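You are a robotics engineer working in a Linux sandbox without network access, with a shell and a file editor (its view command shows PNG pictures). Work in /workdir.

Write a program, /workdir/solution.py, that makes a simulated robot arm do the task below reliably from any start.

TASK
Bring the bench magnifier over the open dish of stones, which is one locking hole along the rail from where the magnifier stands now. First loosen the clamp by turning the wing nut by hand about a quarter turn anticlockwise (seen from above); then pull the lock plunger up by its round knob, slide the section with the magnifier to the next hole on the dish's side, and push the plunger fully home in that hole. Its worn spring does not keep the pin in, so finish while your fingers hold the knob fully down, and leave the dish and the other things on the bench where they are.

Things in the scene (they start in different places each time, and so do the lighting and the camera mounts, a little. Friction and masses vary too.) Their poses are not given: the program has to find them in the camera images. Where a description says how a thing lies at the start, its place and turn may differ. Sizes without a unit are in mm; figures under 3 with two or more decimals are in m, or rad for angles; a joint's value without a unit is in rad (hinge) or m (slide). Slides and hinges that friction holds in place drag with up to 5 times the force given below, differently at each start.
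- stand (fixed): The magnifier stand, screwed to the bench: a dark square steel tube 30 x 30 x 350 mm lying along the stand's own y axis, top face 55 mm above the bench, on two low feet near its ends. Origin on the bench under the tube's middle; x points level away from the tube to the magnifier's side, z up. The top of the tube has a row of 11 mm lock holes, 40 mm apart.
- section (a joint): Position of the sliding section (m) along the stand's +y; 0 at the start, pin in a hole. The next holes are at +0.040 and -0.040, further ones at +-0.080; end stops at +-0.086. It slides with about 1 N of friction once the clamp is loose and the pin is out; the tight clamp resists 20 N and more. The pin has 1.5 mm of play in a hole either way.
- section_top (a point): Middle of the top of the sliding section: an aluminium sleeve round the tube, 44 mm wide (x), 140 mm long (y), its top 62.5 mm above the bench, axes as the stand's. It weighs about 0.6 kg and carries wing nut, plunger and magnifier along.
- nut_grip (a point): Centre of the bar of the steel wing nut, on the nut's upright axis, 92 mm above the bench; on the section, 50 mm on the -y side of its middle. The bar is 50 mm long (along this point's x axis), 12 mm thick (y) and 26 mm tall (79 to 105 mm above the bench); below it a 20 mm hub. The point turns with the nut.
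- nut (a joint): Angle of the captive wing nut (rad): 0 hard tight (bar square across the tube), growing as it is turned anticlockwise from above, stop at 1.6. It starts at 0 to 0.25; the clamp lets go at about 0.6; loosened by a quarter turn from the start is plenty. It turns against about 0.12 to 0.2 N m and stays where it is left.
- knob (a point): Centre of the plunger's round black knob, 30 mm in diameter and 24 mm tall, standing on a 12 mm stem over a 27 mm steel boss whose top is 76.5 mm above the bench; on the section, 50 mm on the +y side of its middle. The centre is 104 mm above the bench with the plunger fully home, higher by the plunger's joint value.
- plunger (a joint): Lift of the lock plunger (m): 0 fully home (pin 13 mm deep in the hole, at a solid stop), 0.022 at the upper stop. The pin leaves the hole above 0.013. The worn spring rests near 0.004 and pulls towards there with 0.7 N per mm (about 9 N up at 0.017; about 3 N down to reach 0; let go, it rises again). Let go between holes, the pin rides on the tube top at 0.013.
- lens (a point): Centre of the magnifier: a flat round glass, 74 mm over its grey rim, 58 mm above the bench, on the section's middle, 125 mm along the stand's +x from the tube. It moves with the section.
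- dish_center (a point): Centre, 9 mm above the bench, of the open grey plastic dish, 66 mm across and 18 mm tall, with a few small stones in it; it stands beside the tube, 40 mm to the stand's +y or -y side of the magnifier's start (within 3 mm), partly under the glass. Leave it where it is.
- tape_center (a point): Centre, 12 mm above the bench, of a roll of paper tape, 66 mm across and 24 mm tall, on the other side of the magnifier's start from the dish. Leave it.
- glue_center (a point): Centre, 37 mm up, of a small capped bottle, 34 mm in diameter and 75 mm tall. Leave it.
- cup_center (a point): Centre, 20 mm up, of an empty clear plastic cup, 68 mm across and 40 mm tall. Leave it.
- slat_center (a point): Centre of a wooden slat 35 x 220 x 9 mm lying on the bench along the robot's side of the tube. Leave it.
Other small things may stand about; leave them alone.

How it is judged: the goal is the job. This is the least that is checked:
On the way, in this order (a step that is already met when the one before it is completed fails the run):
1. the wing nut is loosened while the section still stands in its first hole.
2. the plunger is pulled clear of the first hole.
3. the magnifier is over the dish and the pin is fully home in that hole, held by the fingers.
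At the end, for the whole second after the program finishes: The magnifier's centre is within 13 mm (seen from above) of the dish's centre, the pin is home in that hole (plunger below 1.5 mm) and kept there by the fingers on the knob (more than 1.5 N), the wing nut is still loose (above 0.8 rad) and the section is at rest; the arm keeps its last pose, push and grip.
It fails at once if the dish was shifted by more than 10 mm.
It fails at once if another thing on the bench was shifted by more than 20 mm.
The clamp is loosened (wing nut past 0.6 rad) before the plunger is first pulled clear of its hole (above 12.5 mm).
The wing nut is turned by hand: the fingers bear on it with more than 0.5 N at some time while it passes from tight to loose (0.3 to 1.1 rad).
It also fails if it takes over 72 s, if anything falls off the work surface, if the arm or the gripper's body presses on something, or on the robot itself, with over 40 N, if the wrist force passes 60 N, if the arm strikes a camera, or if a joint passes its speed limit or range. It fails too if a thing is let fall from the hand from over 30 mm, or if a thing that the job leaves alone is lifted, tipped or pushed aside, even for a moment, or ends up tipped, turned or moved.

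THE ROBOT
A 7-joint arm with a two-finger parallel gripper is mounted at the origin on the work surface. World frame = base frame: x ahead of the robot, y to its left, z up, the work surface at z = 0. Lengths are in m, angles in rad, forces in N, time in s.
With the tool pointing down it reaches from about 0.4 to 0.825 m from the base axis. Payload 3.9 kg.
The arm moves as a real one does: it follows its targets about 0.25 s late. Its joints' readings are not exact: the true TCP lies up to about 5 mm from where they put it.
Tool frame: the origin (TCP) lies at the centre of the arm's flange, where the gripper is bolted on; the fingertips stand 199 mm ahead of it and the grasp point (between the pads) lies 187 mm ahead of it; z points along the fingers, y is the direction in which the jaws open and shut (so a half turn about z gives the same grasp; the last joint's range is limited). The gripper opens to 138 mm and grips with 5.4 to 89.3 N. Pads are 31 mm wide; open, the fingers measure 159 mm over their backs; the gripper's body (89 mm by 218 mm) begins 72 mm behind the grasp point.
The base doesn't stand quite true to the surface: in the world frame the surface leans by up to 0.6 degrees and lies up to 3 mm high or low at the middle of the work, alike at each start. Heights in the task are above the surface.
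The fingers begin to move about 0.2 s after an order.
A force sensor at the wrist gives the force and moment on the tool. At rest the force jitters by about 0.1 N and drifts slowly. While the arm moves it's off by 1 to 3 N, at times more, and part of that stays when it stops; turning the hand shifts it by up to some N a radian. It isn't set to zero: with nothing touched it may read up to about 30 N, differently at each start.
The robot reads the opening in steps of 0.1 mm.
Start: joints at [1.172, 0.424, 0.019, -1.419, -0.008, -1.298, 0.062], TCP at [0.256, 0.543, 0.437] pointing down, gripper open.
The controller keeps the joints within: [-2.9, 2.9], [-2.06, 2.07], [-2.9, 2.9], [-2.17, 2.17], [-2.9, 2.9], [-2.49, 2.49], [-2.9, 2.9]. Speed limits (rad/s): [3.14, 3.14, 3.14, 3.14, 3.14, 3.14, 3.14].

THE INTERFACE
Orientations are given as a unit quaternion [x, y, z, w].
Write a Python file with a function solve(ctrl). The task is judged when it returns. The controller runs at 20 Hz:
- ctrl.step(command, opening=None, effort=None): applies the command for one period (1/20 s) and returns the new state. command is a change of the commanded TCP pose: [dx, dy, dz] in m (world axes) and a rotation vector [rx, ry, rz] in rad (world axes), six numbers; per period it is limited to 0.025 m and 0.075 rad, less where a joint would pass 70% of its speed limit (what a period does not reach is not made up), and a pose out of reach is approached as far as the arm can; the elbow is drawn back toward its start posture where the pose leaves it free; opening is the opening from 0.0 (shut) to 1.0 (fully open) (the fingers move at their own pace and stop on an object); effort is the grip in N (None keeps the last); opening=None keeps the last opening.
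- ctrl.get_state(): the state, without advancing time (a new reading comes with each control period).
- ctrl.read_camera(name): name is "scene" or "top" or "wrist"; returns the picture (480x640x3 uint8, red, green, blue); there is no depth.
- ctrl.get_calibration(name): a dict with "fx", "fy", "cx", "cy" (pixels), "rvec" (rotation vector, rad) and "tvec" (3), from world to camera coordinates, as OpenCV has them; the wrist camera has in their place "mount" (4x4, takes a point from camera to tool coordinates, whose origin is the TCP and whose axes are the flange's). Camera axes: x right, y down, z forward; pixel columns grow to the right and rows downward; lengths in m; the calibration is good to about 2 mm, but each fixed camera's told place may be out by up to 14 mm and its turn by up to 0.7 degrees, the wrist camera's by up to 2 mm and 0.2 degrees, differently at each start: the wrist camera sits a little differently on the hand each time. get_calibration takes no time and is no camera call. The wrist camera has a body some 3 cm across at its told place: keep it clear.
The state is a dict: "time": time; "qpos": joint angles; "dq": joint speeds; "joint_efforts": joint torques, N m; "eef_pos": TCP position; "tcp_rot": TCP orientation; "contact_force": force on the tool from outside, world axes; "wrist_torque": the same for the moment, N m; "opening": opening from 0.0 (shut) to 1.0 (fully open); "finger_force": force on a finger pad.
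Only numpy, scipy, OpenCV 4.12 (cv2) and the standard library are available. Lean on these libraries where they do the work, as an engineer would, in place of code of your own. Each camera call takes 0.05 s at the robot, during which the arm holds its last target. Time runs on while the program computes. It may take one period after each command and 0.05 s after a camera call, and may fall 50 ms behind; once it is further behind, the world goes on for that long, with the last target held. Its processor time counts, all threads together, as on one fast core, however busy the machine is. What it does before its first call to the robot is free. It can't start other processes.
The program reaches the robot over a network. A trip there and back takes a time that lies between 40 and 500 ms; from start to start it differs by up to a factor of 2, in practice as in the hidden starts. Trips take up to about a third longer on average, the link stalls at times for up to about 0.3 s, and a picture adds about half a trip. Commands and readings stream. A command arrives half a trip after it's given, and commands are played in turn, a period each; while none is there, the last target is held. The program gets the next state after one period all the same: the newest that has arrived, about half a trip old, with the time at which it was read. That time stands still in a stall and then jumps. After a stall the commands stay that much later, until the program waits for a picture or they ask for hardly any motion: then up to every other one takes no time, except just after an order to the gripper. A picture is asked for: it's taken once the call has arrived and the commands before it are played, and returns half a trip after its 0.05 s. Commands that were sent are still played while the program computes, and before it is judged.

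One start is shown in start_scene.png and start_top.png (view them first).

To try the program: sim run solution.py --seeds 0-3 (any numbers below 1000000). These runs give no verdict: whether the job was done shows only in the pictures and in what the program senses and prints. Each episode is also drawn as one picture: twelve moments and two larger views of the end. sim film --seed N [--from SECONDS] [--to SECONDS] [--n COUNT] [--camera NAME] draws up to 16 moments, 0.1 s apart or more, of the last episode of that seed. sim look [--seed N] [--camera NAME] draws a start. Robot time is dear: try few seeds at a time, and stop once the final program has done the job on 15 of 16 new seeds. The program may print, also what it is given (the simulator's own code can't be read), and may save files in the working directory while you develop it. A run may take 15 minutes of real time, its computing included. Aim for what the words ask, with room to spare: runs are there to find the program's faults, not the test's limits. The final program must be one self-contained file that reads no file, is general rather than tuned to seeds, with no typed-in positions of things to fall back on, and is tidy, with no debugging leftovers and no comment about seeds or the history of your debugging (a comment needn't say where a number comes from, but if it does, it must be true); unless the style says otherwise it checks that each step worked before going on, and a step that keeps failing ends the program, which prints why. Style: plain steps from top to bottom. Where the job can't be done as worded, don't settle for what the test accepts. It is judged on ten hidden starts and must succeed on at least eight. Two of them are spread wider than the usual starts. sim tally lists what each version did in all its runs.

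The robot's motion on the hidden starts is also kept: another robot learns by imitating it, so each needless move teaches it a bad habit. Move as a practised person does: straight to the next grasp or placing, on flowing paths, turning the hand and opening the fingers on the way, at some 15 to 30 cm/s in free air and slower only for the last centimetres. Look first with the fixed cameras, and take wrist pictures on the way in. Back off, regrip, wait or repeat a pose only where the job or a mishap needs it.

View /workdir/start_scene.png

View /workdir/start_top.png

```bash
cd /workdir; ls -la; sim --help; sim run --help; sim look --help; sim film --help; nproc; python3 -c "import cv2,scipy;print(cv2.__version__,scipy.__version__)"
```

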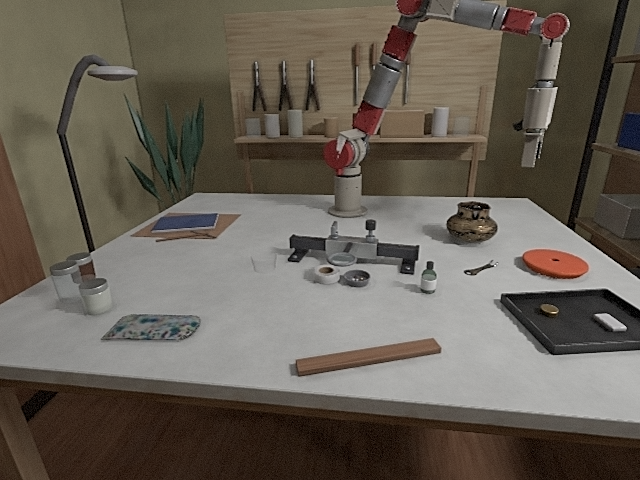

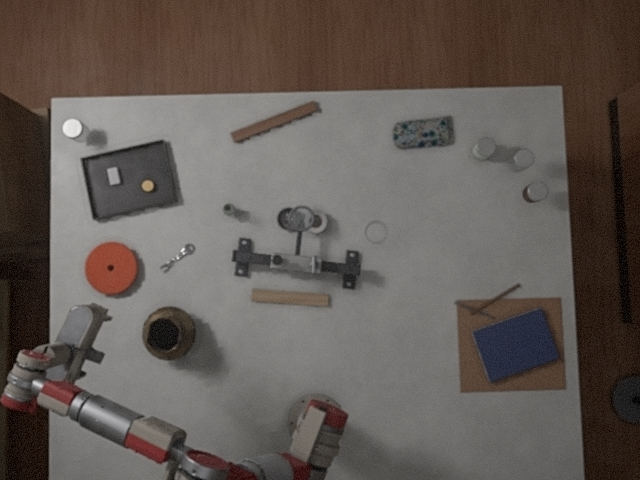

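```text
total 888
drwxr-xr-x  3 agent agent   4096 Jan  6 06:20 .
drwxr-xr-x 23 root  root    4096 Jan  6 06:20 ..
drwxr-xr-x  2 agent agent   4096 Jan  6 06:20 pics
-rw-r--r--  1 agent agent 452965 Jan  1  1970 start_scene.png
-rw-r--r--  1 agent agent 439370 Jan  1  1970 start_top.png
usage: sim [-h] {run,look,film,tally} ...

positional arguments:
  {run,look,film,tally}

options:
  -h, --help            show this help message and exit
usage: sim run [-h] [--seeds SEEDS] [--film] program

positional arguments:
  program

options:
  -h, --help     show this help message and exit
  --seeds SEEDS
  --film
usage: sim look [-h] [--seed SEED] [--camera CAMERA]

options:
  -h, --help       show this help message and exit
  --seed SEED
  --camera CAMERA
usage: sim film [-h] [--seed SEED] [--from START] [--to STOP] [--n N]
                [--camera CAMERA]

options:
  -h, --help       show this help message and exit
  --seed SEED
  --from START
  --to STOP
  --n N
  --camera CAMERA
4
4.12.0 1.16.1
```

```bash
cd /workdir; for s in 0 1 2; do sim look --seed $s --camera top; done; sim look --seed 0 --camera wrist;  sim look --seed 0; ls -la pics; sim tally
```

```text
picture: /workdir/pics/look_1.png
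picture: /workdir/pics/look_2.png
picture: /workdir/pics/look_3.png
picture: /workdir/pics/look_4.png
picture: /workdir/pics/look_5.png
total 2088
drwxr-xr-x 2 agent agent   4096 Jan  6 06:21 .
drwxr-xr-x 3 agent agent   4096 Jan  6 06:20 ..
-rw-r--r-- 1 agent agent 433610 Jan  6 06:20 look_1.png
-rw-r--r-- 1 agent agent 437786 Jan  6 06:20 look_2.png
-rw-r--r-- 1 agent agent 448809 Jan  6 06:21 look_3.png
-rw-r--r-- 1 agent agent 362953 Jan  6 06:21 look_4.png
-rw-r--r-- 1 agent agent 439954 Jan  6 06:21 look_5.png
no runs yet
```

View /workdir/pics/look_1.png

View /workdir/pics/look_2.png

View /workdir/pics/look_3.png

View /workdir/pics/look_4.png

View /workdir/pics/look_5.png

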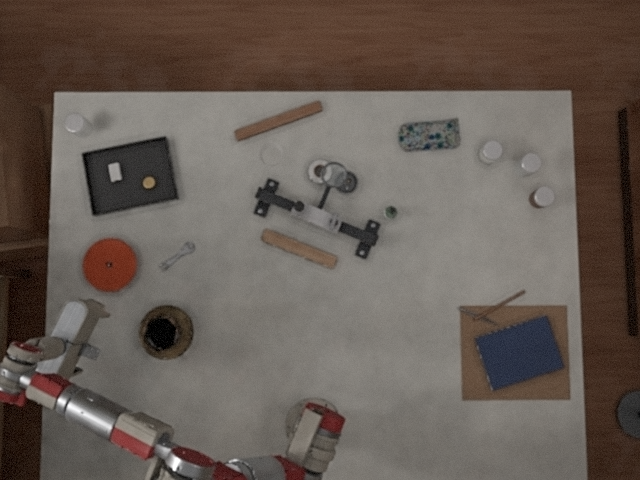

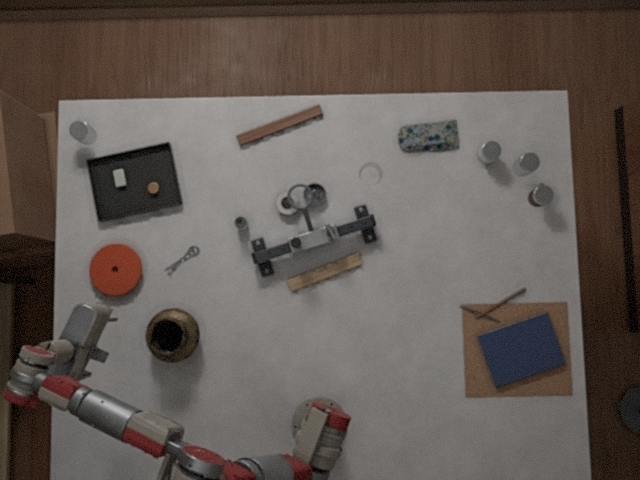

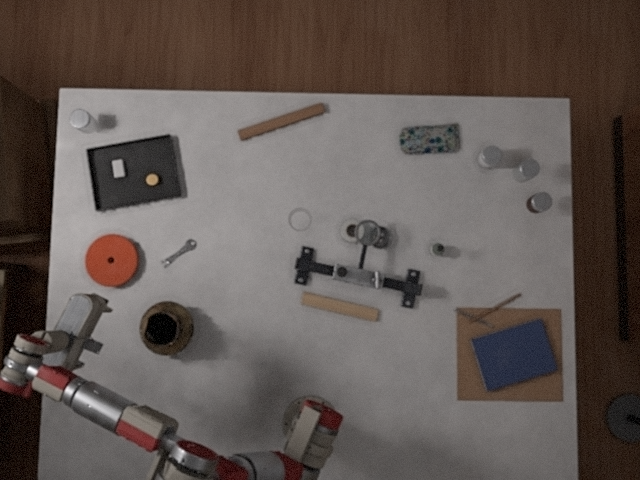

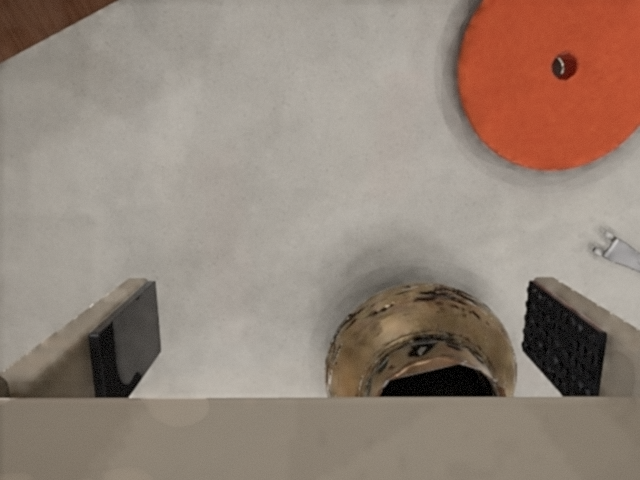

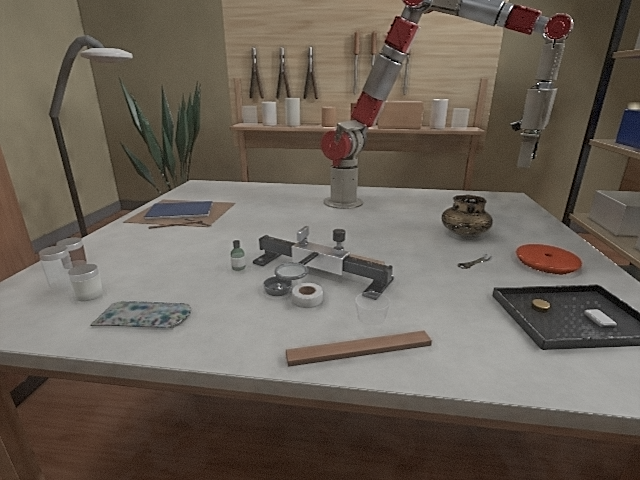

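```bash
cd /workdir; mkdir -p data; cat > probe.py <<'E'
import numpy as np, pickle, time, os
def solve(ctrl):
    s=ctrl.get_state()
    d={'state':s,'cal':{n:ctrl.get_calibration(n) for n in ('scene','top','wrist')}}
    for n in ('top','scene','wrist'):
        d[n]=ctrl.read_camera(n); print(n,ctrl.get_state()['time'])
    k=len([f for f in os.listdir('/workdir/data') if f.startswith('p')])
    pickle.dump(d,open('/workdir/data/p%d_%d.pkl'%(k,int(time.time()*1000)%100000),'wb'))
    np.set_printoptions(precision=4,suppress=True)
    if k<2: print(s); print(d['cal'])
E
time sim run probe.py --seeds 0-7; ls data
```

```text
seed 0: ran (2.03 s)
  peaks (forces smoothed over 0.04 s; joint_speed as a share of its limit): {'wrist_N': 2.74, 'joint_speed': 0.02}
  printed:
    top 0.175
    scene 0.425
    wrist 0.65
    {'time': 0.0, 'qpos': array([ 1.1764,  0.4334,  0.0261, -1.4276, -0.0053, -1.2948,  0.0623]), 'dq': array([-0.0061, -0.0318, -0.0078,  0.0428, -0.0147, -0.0327,  0.0043]), 'joint_efforts': array([ -0.9258, -28.2713,  -1.7791,  12.0113,  -0.978 ,  -0.1648,
             0.0598]), 'eef_pos': array([0.2505, 0.5458, 0.4283]), 'tcp_rot': array([ 0.8421,  0.5393, -0.0074,  0.0018]), 'contact_force': array([  7.152 ,  13.694 , -22.9341]), 'wrist_torque': array([ 0.329 , -0.4198, -0.1505]), 'finger_force': 0.0, 'opening': 1.0000436109899693}
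    {'scene': {'fx': 375.657783827652, 'fy': 375.657783827652, 'cx': 320.09791868422417, 'cy': 234.7033139245189, 'rvec': array([ 1.3889,  1.6044, -1.0649]), 'tvec': array([ 0.0849, -0.1054,  1.468 ])}, 'top': {'fx': 656.8706392279123, 'fy': 656.8706392279123, 'cx': 324.8528202563211, 'cy': 231.23689545724562, 'rvec': array([ 2.1578, -2.1866,  0.0957]), 'tvec': array([-0.024 ,  0.5449,  1.8189])}, 'wrist': {'fx': 499.55295102036575, 'fy': 499.55295102036575, 'cx': 321.59122695735203, 'cy': 244.55316272366196, 'mount': array([[-0.0008, -0.9723, -0.2337,  0.0684],
           [ 1.    , -0.0008, -0.0001, -0.0065],
           [-0.0001, -0.2337,  0.9723,  0.0191],
           [ 0.    ,  0.    ,  0.    ,  1.    ]])}}
seed 1: ran (2.1 s)
  peaks (forces smoothed over 0.04 s; joint_speed as a share of its limit): {'wrist_N': 2.74, 'joint_speed': 0.02}
  printed:
    top 0.2
    scene 0.4417
    wrist 0.7
    {'time': 0.0, 'qpos': array([ 1.1764,  0.4334,  0.0261, -1.4276, -0.0053, -1.2948,  0.0622]), 'dq': array([-0.0057, -0.0308, -0.0028,  0.0451, -0.0144, -0.0347,  0.0051]), 'joint_efforts': array([ -0.9184, -28.2157,  -1.7524,  12.0775,  -0.9285,  -0.1435,
             0.059 ]), 'eef_pos': array([0.2505, 0.5458, 0.4283]), 'tcp_rot': array([ 0.8421,  0.5393, -0.0074,  0.0018]), 'contact_force': array([  2.0248, -13.0921,  -5.9149]), 'wrist_torque': array([-0.1392,  0.0444, -0.1668]), 'finger_force': 0.0, 'opening': 1.0000436109899693}
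    {'scene': {'fx': 375.657783827652, 'fy': 375.657783827652, 'cx': 320.09791868422417, 'cy': 234.7033139245189, 'rvec': array([ 1.3921,  1.5591, -1.0669]), 'tvec': array([ 0.067 , -0.1107,  1.4606])}, 'top': {'fx': 656.8706392279123, 'fy': 656.8706392279123, 'cx': 324.8528202563211, 'cy': 231.23689545724562, 'rvec': array([ 2.1429, -2.188 ,  0.0926]), 'tvec': array([0.0073, 0.528 , 1.8341])}, 'wrist': {'fx': 499.55295102036575, 'fy': 499.55295102036575, 'cx': 321.59122695735203, 'cy': 244.55316272366196, 'mount': array([[-0.0008, -0.9723, -0.2337,  0.0684],
           [ 1.    , -0.0008, -0.0001, -0.0065],
           [-0.0001, -0.2337,  0.9723,  0.0191],
           [ 0.    ,  0.    ,  0.    ,  1.    ]])}}
seed 2: ran (2.22 s)
  peaks (forces smoothed over 0.04 s; joint_speed as a share of its limit): {'wrist_N': 2.74, 'joint_speed': 0.02}
  printed:
    top 0.2667
    scene 0.55
    wrist 0.8333
seed 3: ran (2.21 s)
  peaks (forces smoothed over 0.04 s; joint_speed as a share of its limit): {'wrist_N': 2.74, 'joint_speed': 0.02}
  printed:
    top 0.225
    scene 0.525
    wrist 0.7917
seed 4: ran (2.1 s, 0.13 s of it while the program computed)
  peaks (forces smoothed over 0.04 s; joint_speed as a share of its limit): {'wrist_N': 2.74, 'joint_speed': 0.02}
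  printed:
    top 0.3
    scene 0.5083
    wrist 0.75
seed 5: ran (2.61 s, 0.06 s of it while the program computed)
  peaks (forces smoothed over 0.04 s; joint_speed as a share of its limit): {'wrist_N': 2.74, 'joint_speed': 0.02}
  printed:
    top 0.4667
    scene 0.875
    wrist 1.2
seed 6: ran (2.1 s)
  peaks (forces smoothed over 0.04 s; joint_speed as a share of its limit): {'wrist_N': 2.74, 'joint_speed': 0.02}
  printed:
    top 0.175
    scene 0.475
    wrist 0.725
seed 7: ran (2.24 s)
  peaks (forces smoothed over 0.04 s; joint_speed as a share of its limit): {'wrist_N': 2.74, 'joint_speed': 0.02}
  printed:
    top 0.275
    scene 0.55
    wrist 0.8583
8 run
p0_9665.pkl
p1_9745.pkl
p2_10041.pkl
p3_12074.pkl
p4_24401.pkl
p5_26958.pkl
p6_27852.pkl
p7_29558.pkl

real	0m33.363s
user	0m0.043s
sys	0m0.047s
```

```bash
cd /workdir; cat > common.py <<'E'
import numpy as np, pickle, glob, cv2
from scipy.spatial.transform import Rotation as Rot
np.set_printoptions(precision=4,suppress=True,linewidth=160)
def load(): return [pickle.load(open(f,'rb')) for f in sorted(glob.glob('data/p*.pkl'))]
def rect(img,c,z,x0=.3,x1=.95,y0=-.35,y1=.35,res=.001):
    xs=np.arange(x1,x0,-res); ys=np.arange(y1,y0,-res)
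    X,Y=np.meshgrid(xs,ys,indexing='ij'); P=np.stack([X,Y,np.full_like(X,z)],-1)
    Q=P@Rot.from_rotvec(c['rvec']).as_matrix().T+c['tvec']
    return cv2.remap(img,(c['fx']*Q[...,0]/Q[...,2]+c['cx']).astype('f4'),(c['fy']*Q[...,1]/Q[...,2]+c['cy']).astype('f4'),cv2.INTER_CUBIC)
E
python3 - <<'E'
from common import *
D=load()
for d in D:
    for n in('top','scene'):
        c=d['cal'][n]; print(n,-Rot.from_rotvec(c['rvec']).as_matrix().T@c['tvec'],end=' ')
    print(d['cal']['wrist']['mount'][:3,3])
ims=[rect(d['top'],d['cal']['top'],0.04,res=.0014) for d in D]
cv2.imwrite('pics/a.png',np.vstack([np.hstack(ims[:4]),np.hstack(ims[4:])])[...,::-1])
print(Rot.from_quat(D[0]['state']['tcp_rot']).as_matrix())
E
```

View /workdir/pics/a.png

```text
top [ 0.3747 -0.0376  1.8612] scene [1.4011 0.0918 0.4495] [ 0.0684 -0.0065  0.0191]
top [ 0.3465 -0.0244  1.8767] scene [1.4076 0.0706 0.4049] [ 0.0684 -0.0065  0.0191]
top [ 0.3648 -0.0118  1.8925] scene [1.4171 0.1059 0.4264] [ 0.0684 -0.0065  0.0191]
top [ 0.378  -0.0273  1.8894] scene [1.4196 0.0908 0.4291] [ 0.0684 -0.0065  0.0191]
top [ 0.3507 -0.0379  1.8742] scene [1.4154 0.1134 0.4362] [ 0.0684 -0.0065  0.0191]
top [ 0.3624 -0.0157  1.8653] scene [1.4113 0.084  0.4335] [ 0.0684 -0.0065  0.0191]
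top [ 0.3858 -0.0397  1.8732] scene [1.4049 0.091  0.4414] [ 0.0684 -0.0065  0.0191]
top [ 0.3435 -0.0374  1.8615] scene [1.3911 0.0831 0.4066] [ 0.0684 -0.0065  0.0191]
[[ 0.4181  0.9083 -0.0106]
 [ 0.9083 -0.4182 -0.0109]
 [-0.0143 -0.005  -0.9999]]
```

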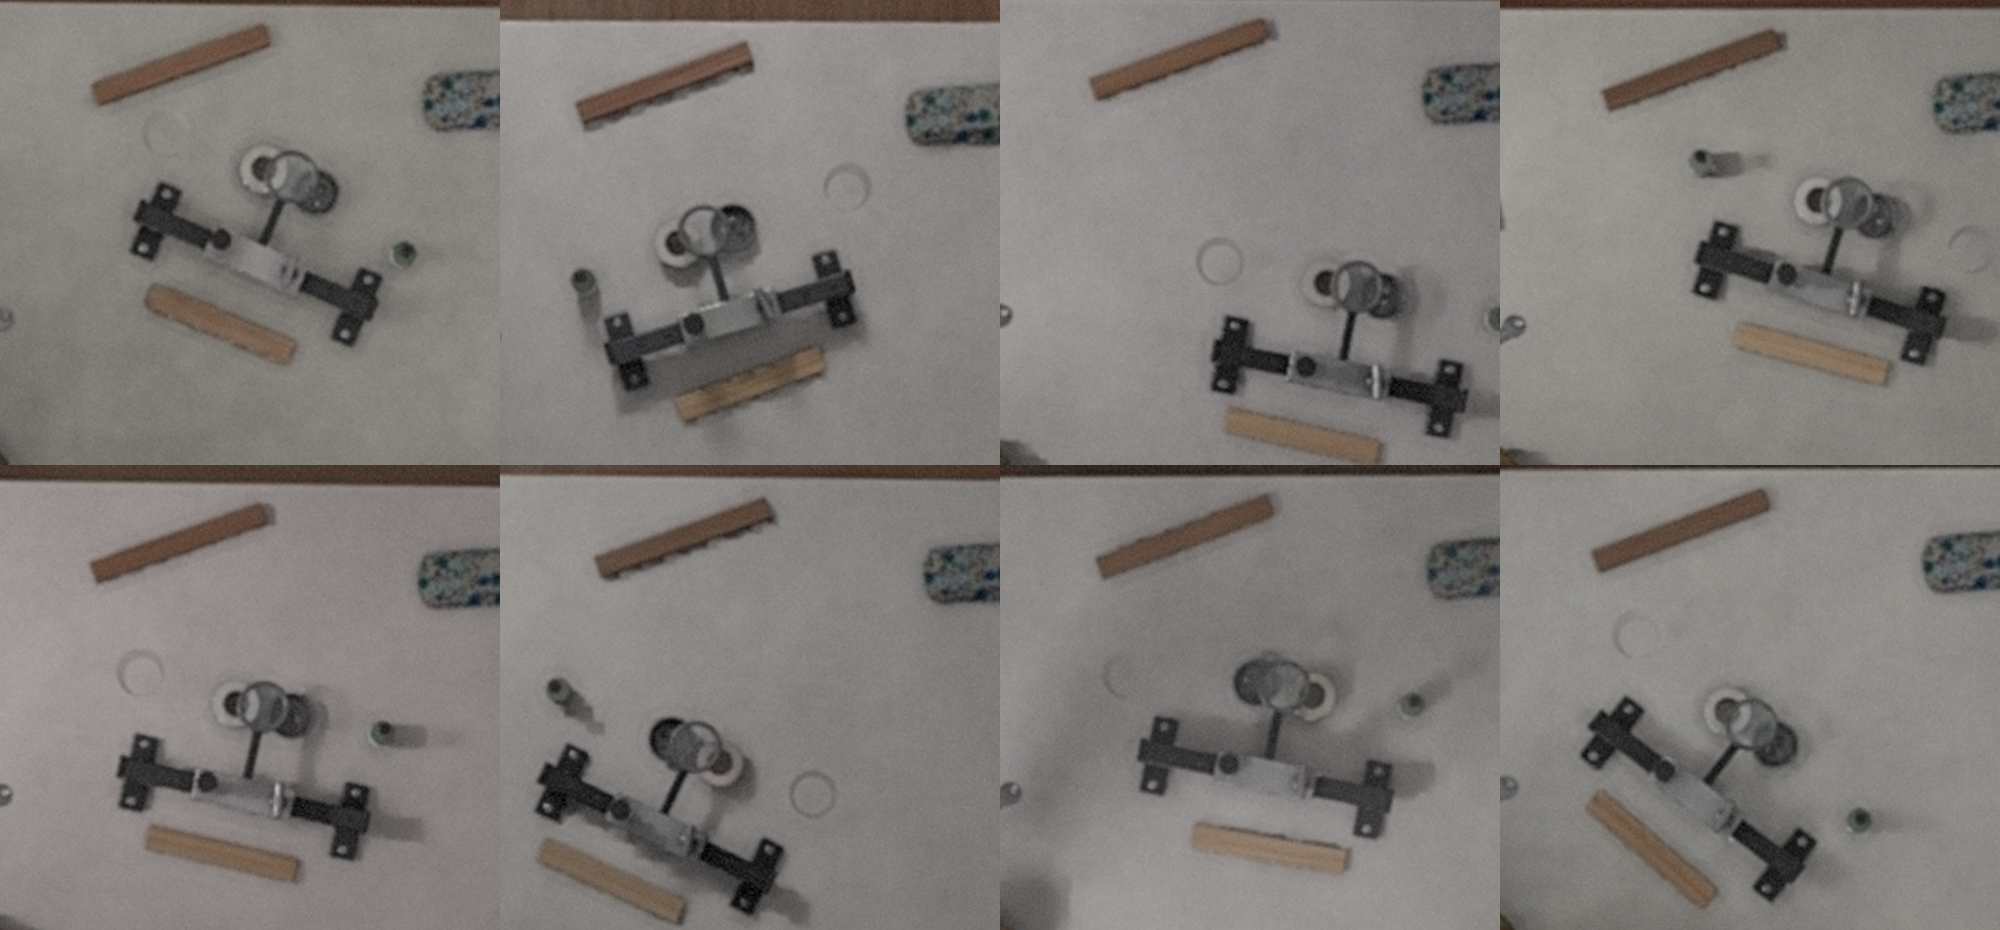

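```bash
cd /workdir; cat > coarse.py <<'E'
import numpy as np, cv2
from scipy.spatial.transform import Rotation as Rot
def project(cam,P):
    Q=P@cam['R'].T+cam['t']
    return np.stack([cam['fx']*Q[...,0]/Q[...,2]+cam['cx'],cam['fy']*Q[...,1]/Q[...,2]+cam['cy']],-1)
def fixed(c): return dict(c,R=Rot.from_rotvec(c['rvec']).as_matrix(),t=np.array(c['tvec']))
def sample(g,uv): 
    uv=uv.astype('f4'); return cv2.remap(g,uv[...,0],uv[...,1],cv2.INTER_LINEAR,borderMode=cv2.BORDER_REPLICATE)
def template(yaw,res):
    a=np.arange(-50,51)*res
    X,Y=np.meshgrid(a,a,indexing='ij')
    x=X*np.cos(yaw)+Y*np.sin(yaw); y=-X*np.sin(yaw)+Y*np.cos(yaw)
    def box(cx,cy,hx,hy): return np.clip((hx-abs(x-cx))/res+.5,0,1)*np.clip((hy-abs(y-cy))/res+.5,0,1)
    dark=np.maximum.reduce([box(0,.1225,.015,.0525),box(0,-.1225,.015,.0525),box(0,.15,.055,.016),box(0,-.15,.055,.016),box(.055,0,.033,.006),box(0,.05,.013,.013)])
    near=box(0,0,.08,.195)
    return (near*(dark.sum()/near.sum())-dark).astype('f4')
def find(img,cam):
    res=.004
    g=np.log(cv2.GaussianBlur(cv2.cvtColor(img,cv2.COLOR_RGB2GRAY).astype('f4'),(0,0),.7)+10)
    xs=np.arange(.15,1.05,res); ys=np.arange(-.55,.55,res)
    X,Y=np.meshgrid(xs,ys,indexing='ij')
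    m=sample(g,project(cam,np.stack([X,Y,np.full_like(X,.04)],-1)))
    out=[]
    for yaw in np.radians(np.arange(-90,91,3)):
        r=cv2.matchTemplate(m,template(yaw,res),cv2.TM_CCOEFF_NORMED)
        i,j=np.unravel_index(r.argmax(),r.shape)
        out.append((r[i,j],xs[i+50],ys[j+50],yaw))
    return max(out),m
if __name__=='__main__':
    from common import *
    import time
    ims=[]
    for d in load():
        t=time.time(); cam=fixed(d['cal']['top']); b,m=find(d['top'],cam); print(np.array(b),time.time()-t)
        a=np.arange(.2,-.12,-.0008); bb=np.arange(.2,-.2,-.0008); x,y=np.meshgrid(a,bb,indexing='ij'); c,s=np.cos(b[3]),np.sin(b[3])
        ims.append(sample(d['top'],project(cam,np.stack([b[1]+c*x-s*y,b[2]+s*x+c*y,x*0+.04],-1))))
    cv2.imwrite('pics/a.png',np.vstack([np.hstack(ims[:4]),np.hstack(ims[4:])])[...,::-1])
E
python3 coarse.py
```

View /workdir/pics/a.png

```text
[ 0.6882  0.586  -0.01   -0.4189] 0.187744140625
[0.5144 0.502  0.026  0.3142] 0.1977860927581787
[ 0.7222  0.426  -0.122  -0.2094] 0.2337334156036377
[ 0.6801  0.546  -0.098  -0.3142] 0.19124770164489746
[ 0.6738  0.49    0.01   -0.2094] 0.1690206527709961
[ 0.6533  0.438   0.13   -0.4189] 0.14926695823669434
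[ 0.6023  0.518  -0.022  -0.2094] 0.1830132007598877
[ 0.7052  0.486   0.074  -0.6283] 0.21365046501159668
```

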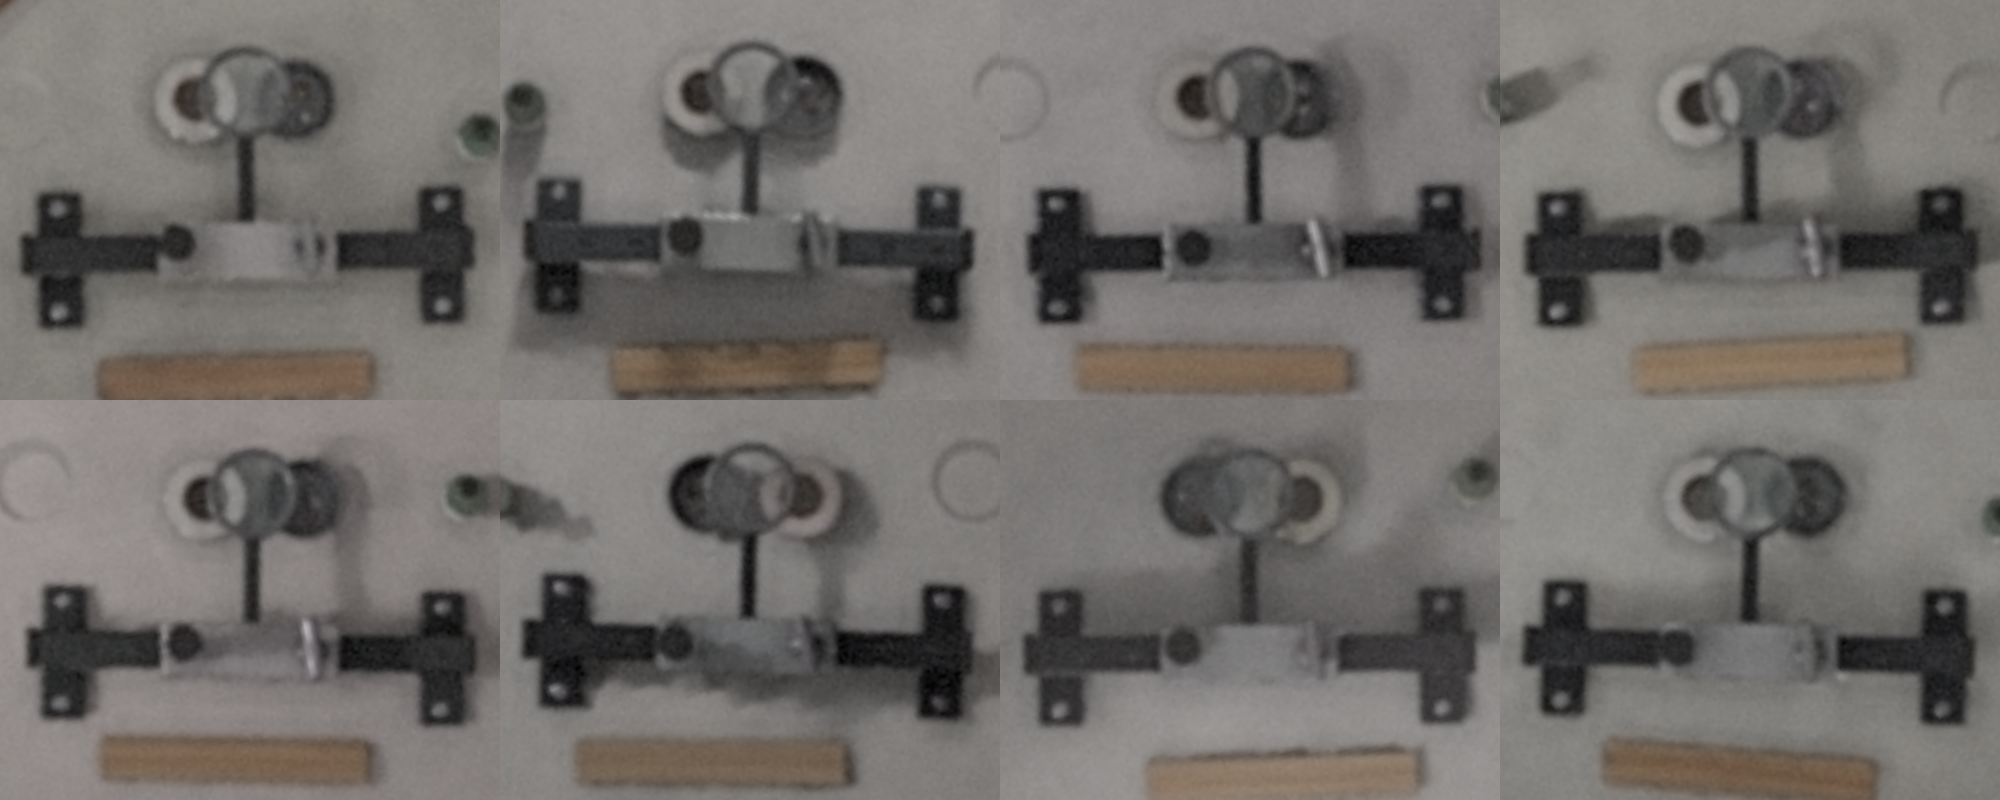

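```bash
cd /workdir; (sed '/^if __name__/,$d' coarse.py; cat <<'E'
import pickle,time
def down(yaw): return Rot.from_euler('z',yaw)*Rot.from_euler('x',np.pi)
def solve(ctrl):
    L=[];pics=[]
    cal={n:ctrl.get_calibration(n) for n in ('top','wrist')}
    top=ctrl.read_camera('top'); b,_=find(top,fixed(cal['top']))
    s=ctrl.get_state(); st={'p':s['eef_pos'].copy(),'R':Rot.from_quat(s['tcp_rot'])}
    def go(p,R,T,op=None):
        p0,R0=st['p'],st['R']; rv=(R*R0.inv()).as_rotvec(); n=int(T*20); u=np.linspace(0,1,n+1); u=u**3*(10-15*u+6*u*u)
        for k in range(n):
            du=u[k+1]-u[k]; s=ctrl.step(np.r_[(p-p0)*du,rv*du],opening=op); L.append((p0+(p-p0)*u[k+1],(Rot.from_rotvec(rv*u[k+1])*R0).as_quat(),s))
        st['p'],st['R']=p,R
    def pic():
        s0=ctrl.get_state(); im=ctrl.read_camera('wrist'); pics.append((s0,im,ctrl.get_state()))
    c,sn=np.cos(b[3]),np.sin(b[3])
    p=np.array([b[1],b[2],.39])
    go(p,down(b[3]),3.0,0.5); pic(); go(p,down(b[3]),1.0); pic()
    p=np.array([b[1]+.03*sn,b[2]-.03*c,.345])
    go(p,down(b[3]),1.0); go(p,down(b[3]),1.0); pic()
    pickle.dump(dict(L=L,pics=pics,cal=cal,b=b,top=top),open('/workdir/data/h%d.pkl'%int(time.time()*1000),'wb'))
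E
) > probe2.py; time sim run probe2.py --seeds 0,1,2,6; ls data
```

```text
seed 0: ran (8.42 s, 0.09 s of it while the program computed)
  peaks (forces smoothed over 0.04 s; joint_speed as a share of its limit): {'wrist_N': 2.74, 'joint_speed': 0.2}
seed 1: ran (8.53 s, 0.07 s of it while the program computed)
  peaks (forces smoothed over 0.04 s; joint_speed as a share of its limit): {'wrist_N': 2.74, 'joint_speed': 0.18}
seed 2: ran (8.72 s, 0.05 s of it while the program computed)
  peaks (forces smoothed over 0.04 s; joint_speed as a share of its limit): {'wrist_N': 2.74, 'joint_speed': 0.23}
seed 6: ran (8.67 s)
  peaks (forces smoothed over 0.04 s; joint_speed as a share of its limit): {'wrist_N': 3.74, 'joint_speed': 0.2}
seed 0 drawn, picture: /workdir/pics/film_12_0.png
seed 1 drawn, picture: /workdir/pics/film_12_1.png
seed 2 drawn, picture: /workdir/pics/film_12_2.png
seed 6 drawn, picture: /workdir/pics/film_12_6.png
4 run
h1799216669633.pkl
h1799216670164.pkl
h1799216670623.pkl
h1799216672269.pkl
p0_9665.pkl
p1_9745.pkl
p2_10041.pkl
p3_12074.pkl
p4_24401.pkl
p5_26958.pkl
p6_27852.pkl
p7_29558.pkl

real	0m29.716s
user	0m0.055s
sys	0m0.012s
```

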